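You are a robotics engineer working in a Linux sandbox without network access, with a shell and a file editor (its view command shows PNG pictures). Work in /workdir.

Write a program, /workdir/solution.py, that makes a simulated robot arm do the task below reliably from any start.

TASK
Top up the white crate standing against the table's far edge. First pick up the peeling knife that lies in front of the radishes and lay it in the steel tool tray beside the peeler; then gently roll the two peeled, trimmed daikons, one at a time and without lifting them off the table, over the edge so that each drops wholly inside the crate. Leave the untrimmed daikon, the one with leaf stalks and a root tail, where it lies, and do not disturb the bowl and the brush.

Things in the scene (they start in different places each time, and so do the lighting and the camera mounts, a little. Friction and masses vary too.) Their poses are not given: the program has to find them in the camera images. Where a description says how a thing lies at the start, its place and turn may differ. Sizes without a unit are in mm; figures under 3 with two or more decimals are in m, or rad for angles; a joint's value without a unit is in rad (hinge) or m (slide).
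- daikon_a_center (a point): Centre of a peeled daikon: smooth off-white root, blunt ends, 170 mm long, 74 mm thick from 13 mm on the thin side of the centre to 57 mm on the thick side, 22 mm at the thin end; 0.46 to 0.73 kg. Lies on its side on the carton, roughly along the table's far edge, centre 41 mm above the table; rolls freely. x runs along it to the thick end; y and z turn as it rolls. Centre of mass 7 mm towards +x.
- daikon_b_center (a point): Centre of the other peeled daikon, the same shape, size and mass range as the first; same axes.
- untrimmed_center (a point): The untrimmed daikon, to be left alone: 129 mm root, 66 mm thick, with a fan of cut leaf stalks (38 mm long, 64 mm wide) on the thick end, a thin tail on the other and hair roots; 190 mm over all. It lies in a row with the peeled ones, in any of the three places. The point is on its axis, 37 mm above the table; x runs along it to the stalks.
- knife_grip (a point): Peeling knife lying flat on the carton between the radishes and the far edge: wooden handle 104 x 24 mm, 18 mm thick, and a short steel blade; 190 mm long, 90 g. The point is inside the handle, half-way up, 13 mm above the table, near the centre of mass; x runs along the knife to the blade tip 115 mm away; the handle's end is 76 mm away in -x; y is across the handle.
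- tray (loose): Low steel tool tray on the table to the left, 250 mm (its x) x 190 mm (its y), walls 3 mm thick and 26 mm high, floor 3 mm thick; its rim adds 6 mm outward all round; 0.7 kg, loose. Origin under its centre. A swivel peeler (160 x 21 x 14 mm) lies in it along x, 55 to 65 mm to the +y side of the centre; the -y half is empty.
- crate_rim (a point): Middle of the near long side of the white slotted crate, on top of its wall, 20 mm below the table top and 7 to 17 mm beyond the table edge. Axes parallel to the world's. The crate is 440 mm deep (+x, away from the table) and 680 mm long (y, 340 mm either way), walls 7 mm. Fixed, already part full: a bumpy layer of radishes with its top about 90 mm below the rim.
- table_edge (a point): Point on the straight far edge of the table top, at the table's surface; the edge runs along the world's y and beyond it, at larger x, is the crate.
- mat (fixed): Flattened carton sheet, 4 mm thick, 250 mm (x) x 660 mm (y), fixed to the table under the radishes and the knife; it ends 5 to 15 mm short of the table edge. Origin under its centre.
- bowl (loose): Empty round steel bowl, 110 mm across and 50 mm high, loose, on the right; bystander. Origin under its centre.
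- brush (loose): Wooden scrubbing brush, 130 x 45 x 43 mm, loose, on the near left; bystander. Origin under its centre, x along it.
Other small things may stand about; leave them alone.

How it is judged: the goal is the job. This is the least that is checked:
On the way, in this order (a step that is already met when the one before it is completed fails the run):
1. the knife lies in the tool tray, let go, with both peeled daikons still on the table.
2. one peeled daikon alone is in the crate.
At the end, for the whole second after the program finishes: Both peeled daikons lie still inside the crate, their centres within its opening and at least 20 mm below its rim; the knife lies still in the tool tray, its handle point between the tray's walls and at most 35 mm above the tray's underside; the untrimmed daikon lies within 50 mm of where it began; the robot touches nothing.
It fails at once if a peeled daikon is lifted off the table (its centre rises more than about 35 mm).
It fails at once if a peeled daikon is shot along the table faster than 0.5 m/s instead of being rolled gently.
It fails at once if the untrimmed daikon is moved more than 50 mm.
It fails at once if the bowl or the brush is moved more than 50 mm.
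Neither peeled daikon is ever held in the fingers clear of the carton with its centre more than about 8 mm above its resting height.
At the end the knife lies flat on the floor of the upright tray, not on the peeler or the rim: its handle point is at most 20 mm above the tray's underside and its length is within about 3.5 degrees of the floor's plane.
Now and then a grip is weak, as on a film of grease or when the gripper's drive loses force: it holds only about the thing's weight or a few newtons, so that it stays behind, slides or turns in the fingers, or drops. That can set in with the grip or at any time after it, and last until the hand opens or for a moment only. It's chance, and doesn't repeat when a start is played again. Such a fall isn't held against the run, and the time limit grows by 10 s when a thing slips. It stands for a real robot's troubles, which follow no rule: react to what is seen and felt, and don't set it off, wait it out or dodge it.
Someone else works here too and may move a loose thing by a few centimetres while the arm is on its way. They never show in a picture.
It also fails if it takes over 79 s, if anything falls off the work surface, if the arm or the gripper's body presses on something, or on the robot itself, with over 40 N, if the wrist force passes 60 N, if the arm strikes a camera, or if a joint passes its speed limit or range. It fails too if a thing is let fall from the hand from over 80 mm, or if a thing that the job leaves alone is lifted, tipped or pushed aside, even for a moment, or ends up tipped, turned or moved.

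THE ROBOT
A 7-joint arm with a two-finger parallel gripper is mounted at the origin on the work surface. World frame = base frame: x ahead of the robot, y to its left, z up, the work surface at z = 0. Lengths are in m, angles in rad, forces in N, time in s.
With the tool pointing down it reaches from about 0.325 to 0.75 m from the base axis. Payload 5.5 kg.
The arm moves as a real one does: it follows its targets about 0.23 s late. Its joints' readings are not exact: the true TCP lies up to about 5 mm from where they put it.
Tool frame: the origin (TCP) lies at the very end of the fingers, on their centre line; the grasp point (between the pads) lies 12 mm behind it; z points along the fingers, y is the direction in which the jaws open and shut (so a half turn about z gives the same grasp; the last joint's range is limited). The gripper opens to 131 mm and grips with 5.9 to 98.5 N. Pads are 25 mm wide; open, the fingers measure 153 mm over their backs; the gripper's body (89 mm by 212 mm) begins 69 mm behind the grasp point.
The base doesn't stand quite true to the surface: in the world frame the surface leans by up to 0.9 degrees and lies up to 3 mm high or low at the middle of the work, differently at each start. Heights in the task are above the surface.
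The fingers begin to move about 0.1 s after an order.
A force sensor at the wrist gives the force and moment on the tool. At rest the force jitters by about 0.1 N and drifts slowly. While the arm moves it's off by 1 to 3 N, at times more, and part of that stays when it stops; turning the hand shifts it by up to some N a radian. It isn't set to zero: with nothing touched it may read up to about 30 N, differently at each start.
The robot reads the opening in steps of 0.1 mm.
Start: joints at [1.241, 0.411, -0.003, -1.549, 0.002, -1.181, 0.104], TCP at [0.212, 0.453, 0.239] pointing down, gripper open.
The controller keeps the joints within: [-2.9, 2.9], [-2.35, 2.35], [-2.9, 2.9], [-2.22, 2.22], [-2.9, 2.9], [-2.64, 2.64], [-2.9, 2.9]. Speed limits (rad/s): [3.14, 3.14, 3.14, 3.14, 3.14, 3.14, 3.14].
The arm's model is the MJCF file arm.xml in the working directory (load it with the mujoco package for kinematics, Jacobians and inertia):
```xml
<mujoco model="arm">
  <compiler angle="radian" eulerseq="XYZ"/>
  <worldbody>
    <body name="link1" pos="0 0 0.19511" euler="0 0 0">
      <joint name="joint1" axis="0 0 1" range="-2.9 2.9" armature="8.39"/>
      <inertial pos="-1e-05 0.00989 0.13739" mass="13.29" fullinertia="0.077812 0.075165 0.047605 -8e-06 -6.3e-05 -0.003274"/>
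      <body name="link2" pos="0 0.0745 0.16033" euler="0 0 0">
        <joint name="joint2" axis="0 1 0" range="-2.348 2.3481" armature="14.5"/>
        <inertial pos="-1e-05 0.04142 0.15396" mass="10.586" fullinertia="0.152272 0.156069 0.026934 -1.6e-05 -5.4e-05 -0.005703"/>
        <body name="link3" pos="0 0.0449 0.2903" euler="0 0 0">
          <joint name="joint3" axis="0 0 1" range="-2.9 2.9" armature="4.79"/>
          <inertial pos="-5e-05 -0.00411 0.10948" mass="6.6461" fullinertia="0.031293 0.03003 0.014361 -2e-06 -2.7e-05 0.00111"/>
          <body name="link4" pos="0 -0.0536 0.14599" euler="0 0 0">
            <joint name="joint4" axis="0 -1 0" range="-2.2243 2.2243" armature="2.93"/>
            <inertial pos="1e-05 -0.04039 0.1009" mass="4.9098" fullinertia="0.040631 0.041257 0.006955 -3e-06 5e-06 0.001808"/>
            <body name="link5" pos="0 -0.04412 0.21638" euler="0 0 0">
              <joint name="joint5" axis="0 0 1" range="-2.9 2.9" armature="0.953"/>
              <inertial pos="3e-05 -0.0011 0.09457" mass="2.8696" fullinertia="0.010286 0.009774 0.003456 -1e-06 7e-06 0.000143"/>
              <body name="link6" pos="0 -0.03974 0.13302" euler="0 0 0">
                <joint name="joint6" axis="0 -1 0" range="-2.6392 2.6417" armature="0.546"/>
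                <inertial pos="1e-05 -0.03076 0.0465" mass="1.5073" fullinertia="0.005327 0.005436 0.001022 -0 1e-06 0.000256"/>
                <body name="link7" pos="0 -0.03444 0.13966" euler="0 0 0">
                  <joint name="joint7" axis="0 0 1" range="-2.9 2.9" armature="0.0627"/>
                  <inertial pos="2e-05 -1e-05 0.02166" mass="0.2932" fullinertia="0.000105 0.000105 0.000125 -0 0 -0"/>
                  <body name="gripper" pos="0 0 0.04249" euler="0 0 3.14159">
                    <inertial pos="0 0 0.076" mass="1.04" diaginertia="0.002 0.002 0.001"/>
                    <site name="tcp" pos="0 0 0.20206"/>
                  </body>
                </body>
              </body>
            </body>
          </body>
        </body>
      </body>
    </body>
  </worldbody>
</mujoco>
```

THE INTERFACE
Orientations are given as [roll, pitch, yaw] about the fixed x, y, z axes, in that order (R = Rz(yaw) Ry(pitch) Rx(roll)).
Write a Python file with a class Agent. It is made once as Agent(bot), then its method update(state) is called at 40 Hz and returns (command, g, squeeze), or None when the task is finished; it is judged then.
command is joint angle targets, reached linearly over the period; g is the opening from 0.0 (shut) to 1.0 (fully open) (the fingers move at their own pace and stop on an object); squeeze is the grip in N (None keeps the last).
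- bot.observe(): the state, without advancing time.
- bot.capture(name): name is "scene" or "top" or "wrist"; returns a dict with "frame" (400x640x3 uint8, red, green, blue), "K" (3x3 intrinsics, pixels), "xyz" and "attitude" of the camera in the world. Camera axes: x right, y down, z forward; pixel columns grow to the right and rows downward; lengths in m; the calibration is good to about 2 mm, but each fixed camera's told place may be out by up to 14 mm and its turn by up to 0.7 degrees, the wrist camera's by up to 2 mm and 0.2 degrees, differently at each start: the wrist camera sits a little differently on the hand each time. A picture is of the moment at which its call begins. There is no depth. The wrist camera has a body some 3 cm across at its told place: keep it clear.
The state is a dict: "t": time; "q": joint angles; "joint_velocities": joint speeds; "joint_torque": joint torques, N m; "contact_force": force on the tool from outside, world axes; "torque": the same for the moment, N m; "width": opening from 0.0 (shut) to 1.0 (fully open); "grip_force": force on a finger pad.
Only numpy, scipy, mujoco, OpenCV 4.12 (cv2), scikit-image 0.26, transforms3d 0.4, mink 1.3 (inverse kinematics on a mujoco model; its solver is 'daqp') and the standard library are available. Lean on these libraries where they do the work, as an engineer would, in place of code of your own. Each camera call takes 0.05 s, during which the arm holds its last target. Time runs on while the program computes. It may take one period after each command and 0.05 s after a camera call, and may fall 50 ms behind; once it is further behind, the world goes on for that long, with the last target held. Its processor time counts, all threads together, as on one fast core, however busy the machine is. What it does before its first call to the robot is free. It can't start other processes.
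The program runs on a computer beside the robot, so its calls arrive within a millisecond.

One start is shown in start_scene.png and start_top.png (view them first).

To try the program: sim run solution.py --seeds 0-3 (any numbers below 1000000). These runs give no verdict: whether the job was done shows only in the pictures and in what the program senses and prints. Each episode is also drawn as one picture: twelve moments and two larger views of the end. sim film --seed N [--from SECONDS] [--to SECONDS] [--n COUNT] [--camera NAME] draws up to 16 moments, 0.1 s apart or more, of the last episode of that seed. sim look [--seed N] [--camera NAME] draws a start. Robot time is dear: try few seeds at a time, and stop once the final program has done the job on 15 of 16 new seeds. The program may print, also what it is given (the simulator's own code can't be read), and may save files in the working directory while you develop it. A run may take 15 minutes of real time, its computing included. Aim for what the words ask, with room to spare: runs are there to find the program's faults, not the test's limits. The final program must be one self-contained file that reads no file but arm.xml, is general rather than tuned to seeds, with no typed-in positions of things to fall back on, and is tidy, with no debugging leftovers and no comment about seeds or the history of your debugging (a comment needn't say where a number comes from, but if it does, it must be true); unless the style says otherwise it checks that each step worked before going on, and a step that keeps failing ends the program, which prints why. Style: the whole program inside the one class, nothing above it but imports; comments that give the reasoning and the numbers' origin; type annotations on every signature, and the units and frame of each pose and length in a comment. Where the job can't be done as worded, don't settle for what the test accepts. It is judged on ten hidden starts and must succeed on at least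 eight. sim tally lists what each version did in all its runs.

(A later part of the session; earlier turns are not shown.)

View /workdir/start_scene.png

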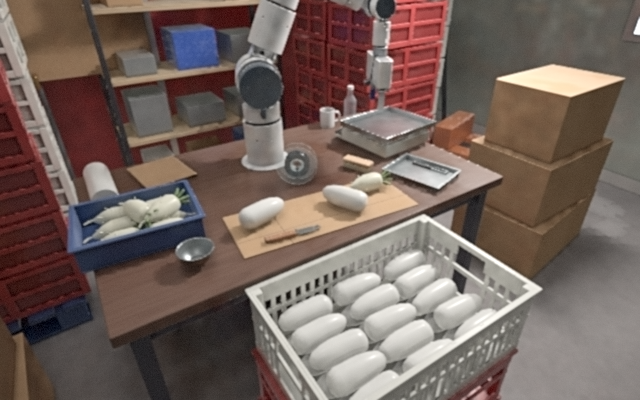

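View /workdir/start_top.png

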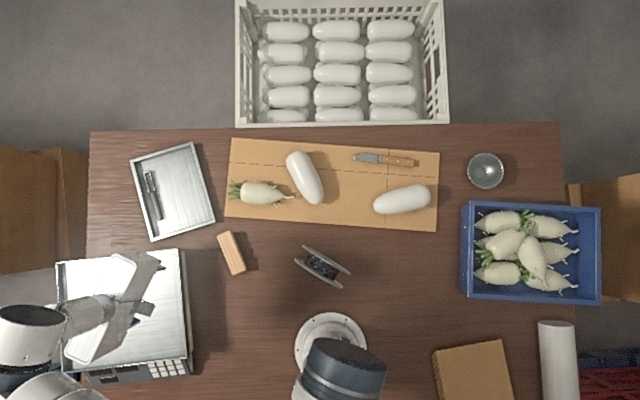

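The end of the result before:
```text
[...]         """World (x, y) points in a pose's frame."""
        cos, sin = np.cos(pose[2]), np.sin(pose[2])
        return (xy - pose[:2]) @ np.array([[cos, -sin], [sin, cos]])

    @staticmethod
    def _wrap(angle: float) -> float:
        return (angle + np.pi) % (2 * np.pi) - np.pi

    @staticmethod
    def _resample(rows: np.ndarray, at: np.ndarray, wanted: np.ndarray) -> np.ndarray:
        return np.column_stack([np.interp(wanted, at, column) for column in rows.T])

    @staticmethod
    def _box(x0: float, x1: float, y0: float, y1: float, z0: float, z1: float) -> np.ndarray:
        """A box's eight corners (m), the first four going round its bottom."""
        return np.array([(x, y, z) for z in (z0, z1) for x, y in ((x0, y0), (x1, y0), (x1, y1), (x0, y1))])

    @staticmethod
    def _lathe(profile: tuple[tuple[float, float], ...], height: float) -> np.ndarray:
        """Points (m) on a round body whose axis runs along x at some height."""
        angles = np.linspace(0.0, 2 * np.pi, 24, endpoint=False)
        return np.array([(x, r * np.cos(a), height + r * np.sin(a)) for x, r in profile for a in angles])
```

```bash
cd /workdir; sed -n 290,650p solution.py
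```

```bash
cd /workdir; sed -n 650,1000p solution.py
```

```text

        Tells whether it is free to be lifted.
        """
        pose = self.poses["knife"]
        room = self._room(only=["untrimmed"] + self._daikons())
        if self._clearance(room, pose, self.knife_discs) > 0.006:
            return True
        self._say("drawing the knife out from beside a radish")
        path = self._plan_draw(room, self._to_local(pose, self.hand[:2])[0])
        if path is None:
            yield from self._release(self.HANDLE_WIDTH + 0.010)
            raise self.Failure("the knife is boxed in by the radishes")
        drawn = yield from self._slide(path, free_force, self._slip_watch("knife", self.held))
        yield from self._settle()
        return drawn

    def _place_knife(self) -> Generator[None, None, None]:
        """Carries the knife to the tray, lays it down and looks where it has ended up."""
        def lost() -> bool:
            return not self._holds_knife()

        place = None
        if (yield from self._move(self._carry_waypoint(), lost)):
            place = yield from self._hover("tray", self._knife_place, self.CARRY, lost)
        if lost():
            self._say("the knife slipped out on the way")
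            self.knife_yaw, self.held = self._in_hand(self.held)[2], None
            del self.poses["knife"]
            return
        if place is None:
            raise self.Failure("the tray is not where it was")
        yield from self._touch_down(place, self._z(place[:2], self.TRAY_FLOOR + 0.003), lost)
        self._aim(self._measured_hand() + (0.0, 0.0, 0.001, 0.0))
        self.poses["knife"], self.held = self._in_hand(self.held), None
        self.knife_yaw = self.poses["knife"][2]
        yield from self._release(self.HANDLE_WIDTH + 0.022, 0.17)  # high enough to see the whole knife
        yield from self._settle()
        if not self._look("knife"):
            del self.poses["knife"]

    def _knife_in_tray(self) -> bool:
        """Whether the whole knife is inside the walls and off the peeler, hence lying flat."""
        if "knife" not in self.poses:
            return False
        corners = self._to_world(self.poses["knife"], self._box(-0.076, 0.115, -0.012, 0.012, 0, 0)[:, :2])
        x, y = self._to_local(self.poses["tray"], corners).T
        # The walls stand at 122 and 92 mm, and a knife that touches one may be measured 3 mm
        # into it. The peeler comes no nearer than y = 44 mm.
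        return bool(np.abs(x).max() < 0.125 and y.min() > -0.095 and y.max() < 0.044)

    def _deliver(self, name: str) -> Generator[None, None, None]:
        """Turns and strokes one daikon, as often as it takes, until it has left the table."""
        turns, strokes, doubted = 0, 0, False
        while turns < 4 and strokes < 8:
            if self._can_roll(name):
                start = yield from self._hover(name, lambda: self._stroke_start(name))
                if start is None:
                    break
                if self._can_roll(name):  # the close look has the last word
                    strokes += 1
                    yield from self._stroke(start)
                    if (yield from self._watch(name)):
                        self._say(f"a daikon rolled over the edge after {turns} turn(s) and {strokes} stroke(s)")
                        return
                    continue
            grip = yield from self._hover(name, lambda: self._daikon_grip(name))
            if grip is None:
                break
            if self._can_roll(name) and not doubted:
                doubted = True  # once only, lest two views of a borderline lane send the hand to and fro
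                continue
            turns += 1
            yield from self._turn(name, grip)
        else:
            raise self.Failure(f"a daikon is still on the table after {turns} turn(s) and {strokes} stroke(s)")
        self._say("the daikon is not where it was")

    def _confirm_delivery(self) -> Generator[None, None, None]:
        """If a daikon has left the table, checks that it has come to rest in the crate."""
        yield from self._survey(leaving=1)
        if len(self._daikons()) + self.delivered == 2:
            return
        pictures = self._crate_pictures()
        for _ in range(8):
            yield from self._wait(0.5)
            before, pictures = pictures, self._crate_pictures()
            if len(self._crate_change(before, pictures)) < 50:  # cells: 2 cm^2
                break
        arrived = self._crate_change(self.crate_pictures, pictures)
        # A daikon covers 110 cm^2, but white on white only part of that shows as a change.
        if len(arrived) < 250:
            raise self.Failure("a daikon has left the table but is not seen in the crate")
        self.crate_pictures = pictures
        self.delivered += 1
        x, y = np.median(arrived, axis=0)
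        self._say(f"it lies in the crate near x = {x:.2f} m, y = {y:.2f} m")
        # Close to the near wall it could hold the next one up above the rim.
        self.keep_off = y if x < self.edge_x + 0.17 else None

    def _turn(self, name: str, grip: np.ndarray) -> Generator[None, None, None]:
        """Grips a daikon and steers it, resting on the carton, to the head of a clear lane."""
        self._require_finger_room(name, grip)
        pose, opening = self.poses[name], self.opening
        path, _ = self._plan_turn(name, grip, opening)
        if path is None and self.keep_off is not None:
            self.keep_off = None  # only a precaution, so it gives way
            path, _ = self._plan_turn(name, grip, opening)
        if path is None:
            raise self.Failure("there is no clear way to the crate for a daikon")
        # The pads' middle, 12 mm above the fingertips, goes to the height of the axis.
        if (yield from self._lower(grip, self._z(grip[:2], self.AXIS_HEIGHT - 0.012))):
            free_force = self._force()
            yield from self._close(self.DAIKON_SQUEEZE)
            if abs(self._width() - 2 * self.RADIUS) < 0.008:
                held = np.array([*self._to_local(grip, pose[:2]), pose[2] - grip[2]])
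                yield from self._slide(path, free_force, self._slip_watch(name, held))
                yield from self._settle(0.003)
                self.poses[name] = self._in_hand(held)
            else:
                self._say("the fingers missed the daikon")
        # Letting go where the arm really is keeps it from springing sideways.
        self._aim(self._measured_hand())
        yield from self._release(opening)

    def _slip_watch(self, name: str, held: np.ndarray) -> Callable[[], bool]:
        """A test for a thing slipping or snagging while it is slid; held is its pose in the hand."""
        width, force, next_look = self._width(), self._force(), self.state["t"] + 0.6

        def slipped() -> bool:
            nonlocal next_look
            # Turning in the fingers prises them apart; sliding along them shows only in a picture.
            trouble = (abs(self._width() - width) > 0.004 or self.state["grip_force"] < 0.4 * self.squeeze
                       or np.linalg.norm((self._force() - force)[:2]) > 16.0)
            if not trouble and self.state["t"] > next_look:
                next_look = self.state["t"] + 0.6
                expected = self._in_hand(held)
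                seen, _ = self._fit(self._capture(), name, expected)
                trouble = np.linalg.norm(seen[:2] - expected[:2]) > 0.010
            if trouble:
                self._say(f"the {name} slipped or snagged in the fingers")
            return bool(trouble)

        return slipped

    def _stroke(self, start: np.ndarray) -> Generator[None, None, None]:
        """Rolls a daikon, from a hand (x, y, yaw) behind it, by moving as its skin does in rolling.

        A level push makes it skid, because the fingers' friction holds back its rising
        rear side. So the fingers rise as they advance until their tips reach the height of
        the axis, and the tips then follow a cycloid up the daikon's back. They rise 15 %
        faster than its skin, so that whatever friction there is drives the roll.
        """
        tip_height = self.CARTON_TOP + 0.006
        if not (yield from self._lower(start, self._z(start[:2], tip_height))):
            return
        straight = self.AXIS_HEIGHT - tip_height
        climb = np.linspace(0.0, straight + 0.85 * self.RADIUS, 40)  # along the finger, then round the skin
        angle = np.maximum(climb - straight, 0.0) / self.RADIUS
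        rolled = climb / 1.15
        xy = self._to_world(start, np.c_[rolled + self.RADIUS * (1.0 - np.cos(angle)), np.zeros_like(angle)])
        z = self._z(xy, tip_height + np.minimum(climb, straight) + self.RADIUS * np.sin(angle))
        force = self._force()
        yield from self._send(self._timed(np.c_[xy, z, np.full(len(z), start[2])], rolled / self.STROKE_SPEED),
                              lambda: bool(np.linalg.norm(self._force() - force) > 15.0))

    def _watch(self, name: str) -> Generator[None, None, bool]:
        """Watches a stroked daikon until it stops (False) or is gone from the table (True)."""
        start = self.poses[name]
        direction = self._roll_direction(start)
        lane = direction * (self.edge_x - start[0]) / direction[0]
        middle = start[:2] + lane / 2.0
        yield from self._rise()
        # From 0.19 m up the camera has the whole lane in view; if the daikon stays close,
        # the hand need not go there.
        for vantage in (self.hand, np.array([*(middle - 0.02 * direction), self._z(middle, 0.19), self.hand[3]])):
            yield from self._move(vantage)
            for _ in range(16):
                before = self.poses[name]
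                pose = self._locate(self._capture(), name, np.array([*middle, before[2]]),
                                    np.abs(lane) / 2.0 + (0.02, 0.04), 0.6)
                if pose is None:
                    break
                self.poses[name] = pose
                # A daikon that has stopped still rocks by a few millimetres.
                if np.linalg.norm(pose[:2] - before[:2]) < 0.003:
                    return False
                yield from self._wait(0.25)
        return pose is None

    # ------------------------------------------------------------------ planning

    def _knife_grip(self) -> tuple[np.ndarray, float]:
        """Hand (x, y, yaw) and opening for the knife: near its centre of mass, room allowing."""
        pose = self.poses["knife"]
        along, opening = self._best_grip("knife", np.arange(-0.060, 0.021, 0.005), 0.0, self.HANDLE_WIDTH)
        xy = self._to_world(pose, (along, 0.0))
        # With the camera on the handle's side, the handle stays in view while it is carried.
        return np.array([*xy, self._reachable_yaw(xy, pose[2], prefer=self._wrap(pose[2] + np.pi))]), opening

    def _carry_waypoint(self) -> np.ndarray:
        """Hand pose at the carton's left end, reached without carrying the knife over the radishes."""
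        end_y = self._to_world(self.poses["carton"], (0.1, 0.33))[1]
        if self.hand[1] > end_y - 0.03:
            return self.hand
        ends = np.array([(x, end_y) for x in np.arange(0.45, self.edge_x - 0.07, 0.01)])
        shifts = np.linspace(0.0, 1.0, 20)[:, None, None] * (ends - self.hand[:2])
        poses = self._in_hand(self.held) + np.pad(shifts, ((0, 0), (0, 0), (0, 1)))
        room = self._clearance(self._room(only=["untrimmed"] + self._daikons()), poses, self.knife_discs)
        # Beyond 60 mm more room is no gain; among equals, the way farthest from the table's edge.
        end = ends[np.argmax(np.minimum(room, 0.06).mean(axis=0) - 0.01 * ends[:, 0])]
        return np.array([*end, self._z(end, self.CARRY), self.hand[3]])

    def _knife_place(self) -> tuple[np.ndarray, float]:
        """Hand (x, y, yaw) that puts the held knife along the tray's empty half; the fingers stay shut."""
        # The knife's middle lies 19.5 mm from its grip point. At y = -35 mm the opened fingers
        # keep about 25 mm from the wall and 45 mm from the peeler.
        tray = self.poses["tray"]
        middle = self.held[0] + 0.0195 * np.cos(self.held[2])
        return np.array([*self._to_world(tray, (-middle, -0.035)), tray[2]]), 0.0

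    def _plan_draw(self, room: np.ndarray, along: float) -> np.ndarray | None:
        """Path of poses that takes the knife, gripped at a place along it, 15 mm clear of the radishes."""
        lattice = self._lattice(self.poses["knife"], turns=0)
        discs = np.vstack([self.knife_discs, self._finger_discs(along, self.HANDLE_WIDTH)])
        clear = (self._clearance(room, lattice, self.knife_discs) > 0.015) & (lattice[..., 0] < self.edge_x - 0.03)
        return self._route(lattice, self._clearance(room, lattice, discs), np.where(clear, 0.0, np.inf))[0]

    def _daikon_grip(self, name: str) -> tuple[np.ndarray, float]:
        """Hand (x, y, yaw) and opening for turning a daikon by its cylindrical part."""
        pose = self.poses[name]
        along, opening = self._best_grip(name, np.arange(-0.015, 0.051, 0.005), 0.035, 2 * self.RADIUS)
        xy = self._to_world(pose, (along, 0.0))
        # Of the two yaws, the one within a quarter turn of +x leaves the last joint room to
        # turn either way and is the nearer to the stroke's yaw.
        return np.array([*xy, self._reachable_yaw(xy, pose[2], prefer=0.0)]), opening

    def _best_grip(self, name: str, places: np.ndarray, ideal: float, size: float) -> tuple[float, float]:
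        """Place along a thing, and opening, that leave most room on both sides of each finger."""
        room, options = self._room(without=name), []
        for along in places:
            for gap in (0.005, 0.008, 0.011, 0.014):
                outside = float(self._clearance(room, self.poses[name], self._finger_discs(along, size + 2 * gap)))
                merit = min(outside, gap) + 0.1 * min(outside, 0.02) - 0.05 * abs(along - ideal)
                options.append((merit, float(along), size + 2 * gap))
        return max(options)[1:]

    def _require_finger_room(self, name: str, grip: np.ndarray) -> None:
        """Refuses a hand (x, y, yaw) at which the opened fingers would come down on a neighbour."""
        # The outlines are generous by a few millimetres, so a slight overlap still passes.
        if self._clearance(self._room(without=name), grip, self._finger_discs(0.0, self.opening)) < -0.004:
            raise self.Failure(f"there is no room for the fingers beside the {name}")

    def _stroke_start(self, name: str) -> tuple[np.ndarray, float]:
        """Hand (x, y, yaw) and opening with the two fingers side by side behind a daikon."""
        pose = self.poses[name]
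        direction = self._roll_direction(pose)
        behind = self.RADIUS + self.STROKE_GAP + self.HALF_PAD
        xy = self._to_world(pose, (self.STROKE_ALONG, 0.0)) - behind * direction
        return np.array([*xy, np.arctan2(direction[1], direction[0])]), self.STROKE_OPENING

    def _reachable_yaw(self, xy: np.ndarray, axis: float, prefer: float) -> float:
        """The hand yaw along an axis that is nearest the preferred one within the last joint's range."""
        # With the fingers down the last joint stands at about the bearing less the yaw.
        yaws = self._wrap(axis) + np.pi * np.arange(-1, 2)
        yaws = yaws[np.abs(yaws - np.arctan2(xy[1], xy[0])) < 2.5]
        return float(yaws[np.argmin(np.abs(yaws - prefer))])

    def _roll_direction(self, poses: np.ndarray) -> np.ndarray:
        """Unit vectors (world x, y) square to daikons' axes, towards the crate's side."""
        yaw = poses[..., 2]
        return np.stack([np.sin(yaw), -np.cos(yaw)], -1) * np.where(np.sin(yaw) < 0, -1.0, 1.0)[..., None]

    def _landing(self, poses: np.ndarray) -> np.ndarray:
        """World y (m) at which daikons rolled from these poses come down, 60 mm past the edge."""
        direction = self._roll_direction(poses)
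        slope = direction[..., 1] / np.maximum(direction[..., 0], 0.1)
        return poses[..., 1] + slope * (self.edge_x + 0.06 - poses[..., 0])

    def _lane_shortfall(self, room: np.ndarray, poses: np.ndarray) -> np.ndarray:
        """How poor it is to roll from each pose (n x 3): 0 is all that is wished, 1 just passes."""
        direction = self._roll_direction(poses)
        run = (self.edge_x - poses[:, 0]) / np.maximum(direction[:, 0], 0.1)
        lane = np.repeat(poses[None], 9, axis=0)
        lane[..., :2] += np.minimum(np.arange(9)[:, None] * 0.022, run)[..., None] * direction
        hands = np.c_[self._to_world(poses, (self.STROKE_ALONG, 0.0))
                      - (self.RADIUS + self.STROKE_GAP + self.HALF_PAD) * direction,
                      np.arctan2(direction[:, 1], direction[:, 0])]
        fingers = self._clearance(room, hands, self._finger_discs(0.0, self.STROKE_OPENING))
        landing = self._landing(poses)
        to_crate_end = self.CRATE_HALF_LENGTH - self.HALF_LENGTH - np.abs(landing - self.crate_y)
        # Each entry is (value, wished, passable).
        criteria = [(self._clearance(room, lane, self.daikon_discs).min(axis=0), 0.026, 0.012),
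                    (fingers, 0.016, 0.006),
                    (self._body_clearance(hands, 0.0), 0.020, 0.005),
                    (to_crate_end, 0.070, 0.040),
                    (-np.abs(hands[:, 2]), -np.radians(6.0), -np.radians(17.0))]
        if self.keep_off is not None:
            criteria.append((np.abs(landing - self.keep_off), 0.180, 0.140))
        return np.max([np.maximum((wished - value) / (wished - passable), 0.0)
                       for value, wished, passable in criteria], axis=0)

    def _can_roll(self, name: str) -> bool:
        pose = self.poses[name]
        # Off the carton or near the edge there is little way left to stray, and a turn is
        # the greater risk, so more is let pass.
        committed = not self._inside("carton", pose[:2], 0.125, 0.33) or pose[0] > self.edge_x - 0.05
        return bool(self._lane_shortfall(self._room(without=name), pose[None])[0] <= (2.0 if committed else 1.0))

    def _plan_turn(self, name: str, grip: np.ndarray, opening: float) -> tuple[np.ndarray | None, float]:
        """Path of poses that takes a gripped daikon to a good lane, and its cost."""
        pose, room = self.poses[name], self._room(without=name)
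        along = self._to_local(pose, grip[:2])[0]
        lattice = self._lattice(pose, turns=21)
        discs = np.vstack([self.daikon_discs, self._finger_discs(along, opening)])
        clearance = np.minimum(self._clearance(room, lattice, discs), self._body_clearance(lattice, along))
        # Its weight must stay well on the table and, if it starts on the carton, on that.
        supported = lattice[..., 0] < max(self.edge_x - 0.06, pose[0] + 0.001)
        if self._inside("carton", pose[:2], 0.125, 0.33):
            inset = np.minimum(np.array([0.125, 0.33]) - np.abs(self._to_local(self.poses["carton"], pose[:2])),
                               (0.035, 0.060)) - 0.002
            supported &= self._inside("carton", lattice[..., :2], 0.125 - inset[0], 0.33 - inset[1])
        last_joint = np.arctan2(lattice[..., 1], lattice[..., 0]) - (grip[2] + lattice[..., 2] - pose[2])
        allowed = supported & (np.abs(last_joint) < 2.7)
        goals = allowed & (self._roll_direction(lattice)[..., 0] > np.cos(np.radians(15.0)))
        shortfall = np.full(goals.shape, np.inf)
        shortfall[goals] = self._lane_shortfall(room, lattice[goals])
        # Goals stay short of the passing mark, to allow for the error of the turn itself.
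        goal_cost = np.where(shortfall < 0.8, 0.15 * shortfall, np.inf)
        return self._route(lattice, np.where(allowed, clearance, np.nan), goal_cost)

    def _difficulty(self, name: str) -> float:
        """Ranks the daikons: taking the easier first makes room for the other."""
        if len(self._daikons()) == 1 or self._can_roll(name):
            return 0.0
        return self._plan_turn(name, *self._daikon_grip(name))[1]

    def _lattice(self, pose: np.ndarray, turns: int) -> np.ndarray:
        """Grid of poses centred on a pose, reaching 0.15 m in x, 0.17 m in y and some turn steps."""
        steps = np.mgrid[-25:26, -28:29, -turns:turns + 1]
        return pose + np.moveaxis(steps, 0, -1) * (self.SHIFT_STEP, self.SHIFT_STEP, self.TURN_STEP)

    def _route(self, lattice: np.ndarray, clearance: np.ndarray,
               goal_cost: np.ndarray) -> tuple[np.ndarray | None, float]:
        """Cheapest path of poses from the lattice's centre, and its cost in m of free travel.

        Things may start almost touching, so closeness is priced rather than forbidden: the
        path then leaves a neighbour the quickest way and never goes nearer than it began.
        A clearance of NaN bars a pose.
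        """
        centre = tuple(size // 2 for size in clearance.shape)
        price = 1.0 + (np.maximum(0.022 - clearance, 0.0) / 0.005) ** 2
        price[~(clearance >= min(clearance[centre] - 0.003, 0.004))] = np.inf
        price[centre] = 1.0
        graph = MCP_Geometric(price)
        total = graph.find_costs([centre])[0] * self.SHIFT_STEP + goal_cost
        goal = np.unravel_index(np.argmin(total), total.shape)
        if not np.isfinite(total[goal]):
            return None, np.inf
        path = lattice[tuple(np.transpose(graph.traceback(goal)))]
        # Smoothing takes out the lattice's staircase; the padding keeps both ends in place.
        padded = np.pad(path, ((4, 4), (0, 0)), mode="edge")
```

```text
        padded = np.pad(path, ((4, 4), (0, 0)), mode="edge")
        return ndimage.gaussian_filter1d(padded, 1.0, axis=0, mode="nearest"), float(total[goal])

    def _finger_discs(self, along: float, opening: float) -> np.ndarray:
        """Discs of two fingers that straddle a frame's x axis at some place along it."""
        radius = self.FINGER_THICKNESS / 2.0
        return np.array([(along + x, side * (opening / 2.0 + radius), radius)
                         for x in (-0.008, 0.0, 0.008) for side in (-1, 1)])

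    def _body_clearance(self, poses: np.ndarray, along: float) -> np.ndarray:
        """Room (m) between tall things and the 89 x 212 mm body, which lies across these poses."""
        discs = np.array([(along, y, 0.050) for y in (-0.062, 0.0, 0.062)])
        return self._clearance(self.body_room, poses, discs)

    def _room(self, without: str = "", only: list[str] | None = None) -> np.ndarray:
        """Map of the signed distance (m) to the nearest obstacle on the table."""
        envelope = np.array(self.UNTRIMMED_ENVELOPE)
        profile = np.array(self.PEELED_PROFILE)
        outlines = {"untrimmed": [np.vstack([envelope, envelope[::-1] * (1, -1)])],
                    "knife": [self._box(-0.076, 0.115, -0.013, 0.015, 0, 0)[:4, :2]],
                    # The four walls with their rim, and the strip in which the peeler lies.
                    "tray": [self._box(*bounds, 0, 0)[:4, :2] for bounds in (
                        (-0.131, 0.131, 0.092, 0.101), (-0.131, 0.131, -0.101, -0.092),
                        (0.122, 0.131, -0.101, 0.101), (-0.131, -0.122, -0.101, 0.101),
                        (-0.100, 0.100, 0.044, 0.076))]}
        outlines |= {name: [np.vstack([profile, profile[::-1] * (1, -1)])] for name in self._daikons()}
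        solid = np.zeros(self.MAP_SHAPE, np.uint8) if only else self.clutter.astype(np.uint8)
        for name in only or [name for name in outlines if name in self.poses and name != without]:
            for outline in outlines[name]:
                cells = (self._to_world(self.poses[name], outline) - self.MAP_ORIGIN) / self.CELL
                cv2.fillPoly(solid, [np.round(cells[:, ::-1]).astype(np.int32)], 1)
        return self._signed_distance(solid > 0) * self.CELL

    def _clearance(self, room: np.ndarray, poses: np.ndarray, discs: np.ndarray) -> np.ndarray:
        """Least distance (m) from discs to any obstacle, for each of an array of poses."""
        x, y = ((poses[..., i] - self.MAP_ORIGIN[i]) / self.CELL + 0.5 for i in range(2))
        cos, sin = np.cos(poses[..., 2]) / self.CELL, np.sin(poses[..., 2]) / self.CELL
        least = np.full(poses.shape[:-1], np.inf)
        for along, across, radius in discs:
            cell = ((x + along * cos - across * sin).astype(int), (y + along * sin + across * cos).astype(int))
            least = np.minimum(least, room.flat[np.ravel_multi_index(cell, room.shape, mode="clip")] - radius)
        return least

    # ------------------------------------------------------------------ seeing

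    def _capture(self) -> Agent.View:
        """Takes a wrist picture and sorts its pixels by colour."""
        state = self.bot.observe()
        shot = self.bot.capture("wrist")
        projection = self._projection(shot)
        # Logarithms of colour ratios do not change with exposure or shade; the added 12
        # grey levels keep the noise of dark pixels from passing for colour.
        image = cv2.GaussianBlur(shot["frame"].astype(np.float32), (0, 0), 0.7)
        log = np.log(image + 12.0)
        red, yellow, brightness = log[..., 0] - log[..., 1], log[..., 1] - log[..., 2], image[..., 1]
        if self.carton_chroma is None:
            # The carton is the largest bright brown thing. Its colour takes up the tint of the light.
            brown = (red > 0.08) & (yellow > 0.15) & (brightness > np.median(brightness))
            self.carton_chroma = np.array([np.median(red[brown]), np.median(yellow[brown])])
        red, yellow = red - self.carton_chroma[0], yellow - self.carton_chroma[1]
        # Measured from the carton's (red, yellow), the handle is at (+0.09, 0) and the table
        # at (+0.07, -0.08). How far off grey things are depends on how brown the carton is,
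        # so for them greyness runs from 0 at the carton's colour to 1 at neutral.
        grey = -(red + yellow) / self.carton_chroma.sum()
        masks = {"carton": (yellow > -0.04) & (red > -0.08),
                 "handle": (red > 0.04) & (yellow > -0.045),
                 "pale": red < -0.45 * self.carton_chroma[0],
                 "steel": grey > 0.76,
                 "tray": grey > 0.83,  # stricter, because its shine greys the table around it
                 "green": (red < -0.15) & (yellow > -0.07),
                 "blue": yellow < -0.4}
        # Glare and light thrown back by the carton shift those limits, so outlines are taken
        # from where the picture changes fastest. Its brightness is sharper than its colour.
        features = {"carton": 0.2 * log[..., 1], "handle": red + yellow, "steel": -red - yellow,
                    "tray": 0.4 * log[..., 1] - red - yellow,
                    "pale": 0.2 * log[..., 1] - red, "green": -red}

        hidden = np.zeros(red.shape, np.uint8)
        tcp, rotation = self._forward(state["q"])
        inner = state["width"] * self.MAX_OPENING / 2.0
        # The fingers, and the body from where it begins 81 mm behind the TCP; tool frame.
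        for box in (self._box(-0.015, 0.015, inner, inner + 0.012, -0.081, 0.0),
                    self._box(-0.015, 0.015, -inner - 0.012, -inner, -0.081, 0.0),
                    self._box(-0.200, 0.026, -0.200, 0.200, -0.082, -0.081)):
            self._paint(hidden, projection, tcp + box @ rotation.T, 4)
        if self.edge_x is not None:
            # The white of the crate would merge with a daikon, so all beyond the edge is left out.
            table = np.zeros(self.MAP_SHAPE, np.uint8)
            table[:int((self.edge_x - self.MAP_ORIGIN[0]) / self.CELL) - 1] = 1
            hidden |= 1 - cv2.warpPerspective(table, self._homography(projection, 0.0), red.shape[::-1],
                                              flags=cv2.INTER_NEAREST)
        view = self.View(projection, hidden == 0, masks, features, brightness)
        if "tray" in self.poses:
            # The tray's shine washes the handle out, but there it is the only brown thing.
            masks["handle"] |= self._silhouette(view, "tray", 1) & (grey < 0.47)
        return view

    def _find_all(self) -> list[str]:
        """Searches one picture for everything; returns what should be there and is not."""
        view = self._capture()
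        if "carton" not in self.poses:
            carton = self._locate(view, "carton")
            if carton is None:
                return ["carton"]
            self.poses["carton"] = carton
        if self.crate_y is None:
            if not self._find_crate(view):
                return ["crate"]
            view = self._capture()  # now with all beyond the table's edge masked out
        for name in ("tray", "untrimmed", "first daikon", "second daikon"):
            self.poses.pop(name, None)
            pose = self._locate(view, name)
            if pose is not None:
                self.poses[name] = pose
                # What has been explained cannot be found again as another radish.
                view.masks["pale"] &= ~self._silhouette(view, name, 1)
        if not self.stowed:
            self._find_knife(view)
        self._map_clutter(view)
        return [name for name in ("tray", "untrimmed") if name not in self.poses]

    def _find_knife(self, view: Agent.View) -> None:
        """Searches a whole picture for the knife; forgets its pose if it is not there."""
        self.poses.pop("knife", None)
        for name in self._daikons():  # a peeled daikon is as grey as the blade
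            view.masks["steel"] &= ~self._silhouette(view, name, 1)
        pose = self._locate(view, "knife")
        if pose is not None and "tray" in self.poses and self._inside("tray", pose[:2], 0.125, 0.095):
            # Steel on steel, the blade does not show which way the knife points.
            pose = self._locate(view, "knife", np.array([*pose[:2], self.knife_yaw]), (0.07, 0.07), np.pi / 2)
        if pose is not None:
            self.poses["knife"] = pose

    def _look(self, target: str) -> bool:
        """Updates the things in view, which someone may have moved; tells whether the target is seen."""
        view, found = self._capture(), False
        for name, pose in list(self.poses.items()):
            if name == "carton" or (name == "knife" and self.held is not None):
                continue
            if name == target or self._share_in_view(view, name) > 0.5:
                seen = self._locate(view, name, pose, (0.07, 0.07), 0.8)
                if seen is not None:
                    self.poses[name] = seen
                    found |= name == target
        self._map_clutter(view)
        return found

    def _locate(self, view: Agent.View, name: str, near: np.ndarray | None = None,
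                reach: tuple[float, float] = (0.0, 0.0), swing: float = np.pi) -> np.ndarray | None:
        """Pose of a thing, anywhere or within a reach (world x, y) and a swing of yaw of a pose.

        Each part's footprint, with a band round it that must be of another colour, is
        matched against an overhead view at every yaw; the best match is then refined.
        """
        parts, cell = self.shapes[name], 2 * self.CELL
        size = max(np.linalg.norm(part.points[:, :2], axis=1).max() for part in parts)
        half = int(size / cell) + 4
        low, high = np.zeros(2, int), np.array(self.MAP_SHAPE) // 2
        if near is not None:
            low = np.clip((near[:2] - reach - self.MAP_ORIGIN) / cell, 0, high - 1).astype(int)
            high = np.clip((near[:2] + reach - self.MAP_ORIGIN) / cell + 1, low + 1, high).astype(int)
        layers = []
        for part in parts:
            # Hidden pixels count neither for nor against.
            votes = np.where(view.masks[part.colour], 1.0, -1.0) * view.seen
            layer = np.pad(self._overhead(view, votes, part.points[:, 2].mean())[::2, ::2], half)
            layers.append(layer[low[0]:high[0] + 2 * half, low[1]:high[1] + 2 * half])
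        # The carton and the tray look the same after half a turn.
        swing = min(swing, np.pi / 2) if name in ("carton", "tray") else swing
        barred = ~self._home_ground(name, self.cells[::2, ::2][low[0]:high[0], low[1]:high[1]])
        best, guess = -np.inf, None
        for yaw in (0.0 if near is None else near[2]) + np.arange(-swing, swing, 0.012 / size):
            score = -1.0 * barred
            for part, layer in zip(parts, layers):
                inside = np.zeros((2 * half + 1, 2 * half + 1), np.uint8)
                corners = self._to_world(np.array([0.0, 0.0, yaw]), part.points[:, :2]) / cell + half
                cv2.fillConvexPoly(inside, cv2.convexHull(np.round(corners[:, ::-1]).astype(np.int32)), 1)
                band = cv2.dilate(inside, np.ones((7, 7), np.uint8)) - inside
                template = (inside / inside.sum() - band / band.sum()) / (2 * len(parts))
                score = score + cv2.matchTemplate(layer, template.astype(np.float32), cv2.TM_CCORR)
            if score.max() > best:
                best = score.max()
                guess = np.array([*((np.unravel_index(score.argmax(), score.shape) + low) * cell + self.MAP_ORIGIN), yaw])
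        pose, agreement = self._fit(view, name, guess)
        return pose if best > 0.2 and agreement > self.AGREEMENT[name.split()[-1]] else None

    def _home_ground(self, name: str, xy: np.ndarray) -> np.ndarray:
        """Which world (x, y) points a thing may lie at; the table's look-alikes are elsewhere."""
        if name == "carton":
            return np.ones(xy.shape[:-1], bool)
        depth, side = np.moveaxis(self._to_local(self.poses["carton"], xy), -1, 0)
        if name == "tray":
            return side > 0.33
        # The carton and all in front of it; a dropped knife may also be in or near the tray.
        ground = (depth > -0.15) & (np.abs(side) < 0.38)
        if name == "knife" and "tray" in self.poses:
            ground |= self._inside("tray", xy, 0.16, 0.22)
        return ground

    AGREEMENT = {"carton": 0.5, "tray": 0.5, "knife": 0.45, "untrimmed": 0.55, "daikon": 0.65}

    def _fit(self, view: Agent.View, name: str, pose: np.ndarray) -> tuple[np.ndarray, float]:
        """Refines a pose on the edges near the thing's outline; also gives the share that agree.

        The carton lies flat and its size is known, so its perspective also gives the
        table's height and lean.
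        """
        free = np.r_[pose, self.plane] if name == "carton" else pose
        # A weak pull towards the start holds whatever the visible outline leaves free.
        slack = np.array([0.02, 0.02, 0.25, 0.004, 0.010, 0.010])[:len(free)]
        for reach in (0.024,) * (name == "tray") + (0.012, 0.006, 0.003):
            found = [self._edges(view, part, free[:3], reach) for part in self.shapes[name]]
            rim, normals, edges, strong = (np.concatenate(column) for column in zip(*found))
            if strong.sum() < 15:
                return pose, 0.0

            def misfit(trial: np.ndarray) -> np.ndarray:
                if name == "carton":
                    self.plane = trial[3:]
                pixels = self._project(view.projection, self._place(trial[:3], rim))
                return np.sum((pixels - edges) * normals, axis=1)

            start = free
            free = least_squares(lambda trial: np.r_[misfit(trial)[strong], (trial - start) / slack], start, loss="cauchy",
                                 f_scale=reach / 0.004, x_scale=slack, xtol=1e-4, max_nfev=12).x
        # Agreement is to 2 mm, or to 1.5 pixels if that is more.
        centre = self._place(free[:3], np.zeros((1, 3)))
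        tolerance = max(1.5, np.linalg.norm(np.diff(
            self._project(view.projection, centre + [(0.0, 0.0, 0.0), (0.002, 0.0, 0.0)]), axis=0)))
        agrees = np.split(strong & (np.abs(misfit(free)) < tolerance), np.cumsum([len(part[0]) for part in found]))
        # The clearest part speaks for the whole: the blade is lost against the tray, and
        # the handle is faint on the carton.
        return free[:3], float(max(part.sum() / max(len(part), 25) for part in agrees))

    def _edges(self, view: Agent.View, part: Agent.Part, pose: np.ndarray, reach: float) -> tuple[np.ndarray, ...]:
        """Looks for a part's edge across its expected outline, every 3 mm and within a reach (m).

        Returns the outline's points (thing's frame, m), its outward normals and the edges
        found (pixels), and which of those are strong enough to trust.
        """
        pixels = self._project(view.projection, self._place(pose, part.points))
        order = cv2.convexHull(pixels.astype(np.float32), clockwise=False, returnPoints=False).ravel()
        corners = part.points[np.r_[order, order[0]]]
        length = np.r_[0.0, np.cumsum(np.linalg.norm(np.diff(corners, axis=0), axis=1))]
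        rim = self._resample(corners, length, np.arange(0.0, length[-1], 0.003))
        pixels = self._project(view.projection, self._place(pose, rim))
        tangents = np.roll(pixels, -1, axis=0) - np.roll(pixels, 1, axis=0)
        span = np.linalg.norm(tangents, axis=1, keepdims=True) + 1e-9
        normals = tangents[:, ::-1] * (1, -1) / span
        count = int(2 * np.clip(reach * np.median(span) / 0.006, 3.0, 20.0))
        offsets = 0.5 * np.arange(-count, count + 1)
        probes = pixels[:, None] + offsets[:, None] * normals[:, None]
        visible = self._sample(view.seen, probes).min(axis=1) > 0.99
        fall = -ndimage.gaussian_filter1d(self._sample(view.features[part.colour], probes), 1.5, order=1) / 0.5
        edges = probes[np.arange(len(rim)), fall.argmax(axis=1)]
        strong = fall.max(axis=1) > 0.008  # per pixel; about twice the noise
        return rim[visible], normals[visible], edges[visible], strong[visible]

    def _find_crate(self, view: Agent.View) -> bool:
        """Finds the table's far edge and the white rim that runs just beyond it."""
        x = self.MAP_ORIGIN[0] + self.CELL * np.arange(self.MAP_SHAPE[0])
        y = self.MAP_ORIGIN[1] + self.CELL * np.arange(self.MAP_SHAPE[1])
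        carton = self.poses["carton"]
        # The brown of table and carton ends at the edge; floor and crate are grey. Unlike a
        # daikon's side, that step runs the whole way across, hence the lower quartile.
        grey = self._overhead(view, view.features["steel"], 0.0)[:, np.abs(y - carton[1]) < 0.3]
        step = np.percentile(ndimage.gaussian_filter1d(grey, 2.0, axis=0, order=1), 25, axis=1)
        step[x < carton[0] + 0.11] = 0.0
        edge_x = x[np.argmax(step)]
        band = (x > edge_x + 0.008) & (x < edge_x + 0.018)
        rim = self._overhead(view, np.log(view.brightness + 12.0), -0.020)[band].mean(axis=0)
        # The rim's two ends are steps of brightness one crate length (with its lip) apart.
        rise = np.correlate(rim, np.r_[-np.ones(8), np.ones(8)] / 8.0, "same")
        length = round(2 * (self.CRATE_HALF_LENGTH + 0.012) / self.CELL)
        rise_near, fall_near = ndimage.maximum_filter1d(rise, 9), ndimage.maximum_filter1d(-rise, 9)
        ends = np.minimum(rise_near[:-length], fall_near[length:])
        if step.max() < 0.01 or ends.max() < 0.1:
            return False
        self.edge_x = float(edge_x)
        self.crate_y = float(y[np.flatnonzero(ends == ends.max())].mean() + length * self.CELL / 2.0)
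        return True

    def _crate_pictures(self) -> list[np.ndarray]:
        """The inside of the crate from both fixed cameras, as log brightness on 2 mm cells.

        Rows run along world x from 30 mm past the edge, columns along world y from 310 mm
        short of the crate's middle, at the height of a daikon lying on the others.
        """
        to_world = np.array([[0.0, self.CELL, self.edge_x + 0.03], [self.CELL, 0.0, self.crate_y - 0.31],
                             [0.0, 0.0, -0.06], [0.0, 0.0, 1.0]])
        pictures = []
        for camera in ("top", "scene"):
            shot = self.bot.capture(camera)
            log = np.log(cv2.GaussianBlur(shot["frame"].mean(axis=2, dtype=np.float32), (0, 0), 1.0) + 12.0)
            pictures.append(cv2.warpPerspective(log, self._projection(shot) @ to_world, (310, 200),
                                                flags=cv2.INTER_LINEAR | cv2.WARP_INVERSE_MAP))
        return pictures

    def _crate_change(self, before: list[np.ndarray], after: list[np.ndarray]) -> np.ndarray:
        """World (x, y) of the cells of the largest patch in the crate that has changed.

        The arm hides one corner from the top camera and the scene camera misses another,
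        so the two are taken together.
        """
        changed = np.zeros(before[0].shape, bool)
        for old, new in zip(before, after):
            difference = new - old - np.median(new - old)  # the exposure may have changed
            changed |= ndimage.binary_opening(np.abs(difference) > 0.07, iterations=2)
        patches, _ = ndimage.label(ndimage.binary_dilation(changed, iterations=8))
        largest = np.bincount(patches[changed], minlength=1).argmax()
        return np.argwhere(changed & (patches == largest)) * self.CELL + (self.edge_x + 0.03, self.crate_y - 0.31)

    def _map_clutter(self, view: Agent.View) -> None:
        """Maps whatever else stands on the table: bowl, brush, boxes and strangers."""
        known = np.any([self._silhouette(view, name, 5) for name in self.poses if name != "carton"], axis=0)
        on_carton = self._silhouette(view, "carton", 4)
        lit = view.brightness > 0.75 * np.median(view.brightness[on_carton]) if on_carton.any() else False
        wood = view.masks["carton"] & ~on_carton & lit
        foreign = (view.masks["steel"] | wood) & ~known & view.seen
        height = 0.02  # about half that of the bowl and the brush
        seen = self._overhead(view, view.seen, height) > 0.99
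        depth, side = np.moveaxis(self._to_local(self.poses["carton"], self.cells), -1, 0)
        # The bare strip in front of the carton is left out: glare on it would pass for steel.
        lanes = (depth > 0.12) & (np.abs(side) < 0.33)
        # The blue box is higher than the gripper's body rides, and so may be anything
        # between the carton and the robot but the wooden brush.
        behind = (depth < -0.15) & (np.abs(side) < 0.25)
        solid = (self._overhead(view, foreign, height) > 0.5) & ~lanes
        tall = solid & ((self._overhead(view, view.masks["blue"], height) > 0.5)
                        | (behind & (self._overhead(view, wood, height) < 0.5)))
        for layer, found in ((self.clutter, solid), (self.tall, tall)):
            # Anything under 14 mm across is a fringe of something known.
            layer[seen] = cv2.morphologyEx(found.astype(np.uint8), cv2.MORPH_OPEN, np.ones((7, 7), np.uint8))[seen]
        self.body_room = self._signed_distance(self.tall) * self.CELL

    def _share_in_view(self, view: Agent.View, name: str) -> float:
        own = np.vstack([part.points * (scale, scale, 1.0) for part in self.shapes[name] for scale in (0.3, 0.6, 1.0)])
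        points = self._place(self.poses[name], own)
        return float(np.mean(self._sample(view.seen, self._project(view.projection, points))))

    def _silhouette(self, view: Agent.View, name: str, margin: int) -> np.ndarray:
        """The pixels that a thing covers, widened by a margin in pixels."""
        covered = np.zeros(view.seen.shape, np.uint8)
        for part in self.shapes[name]:
            self._paint(covered, view.projection, self._place(self.poses[name], part.points), margin)
        return covered > 0

    def _paint(self, image: np.ndarray, projection: np.ndarray, points: np.ndarray, margin: int) -> None:
        """Fills the picture of the convex hull of world points (m), widened by a margin in pixels."""
        hull = cv2.convexHull(np.round(self._project(projection, points)).astype(np.int32))
        cv2.fillConvexPoly(image, hull, 1)
```

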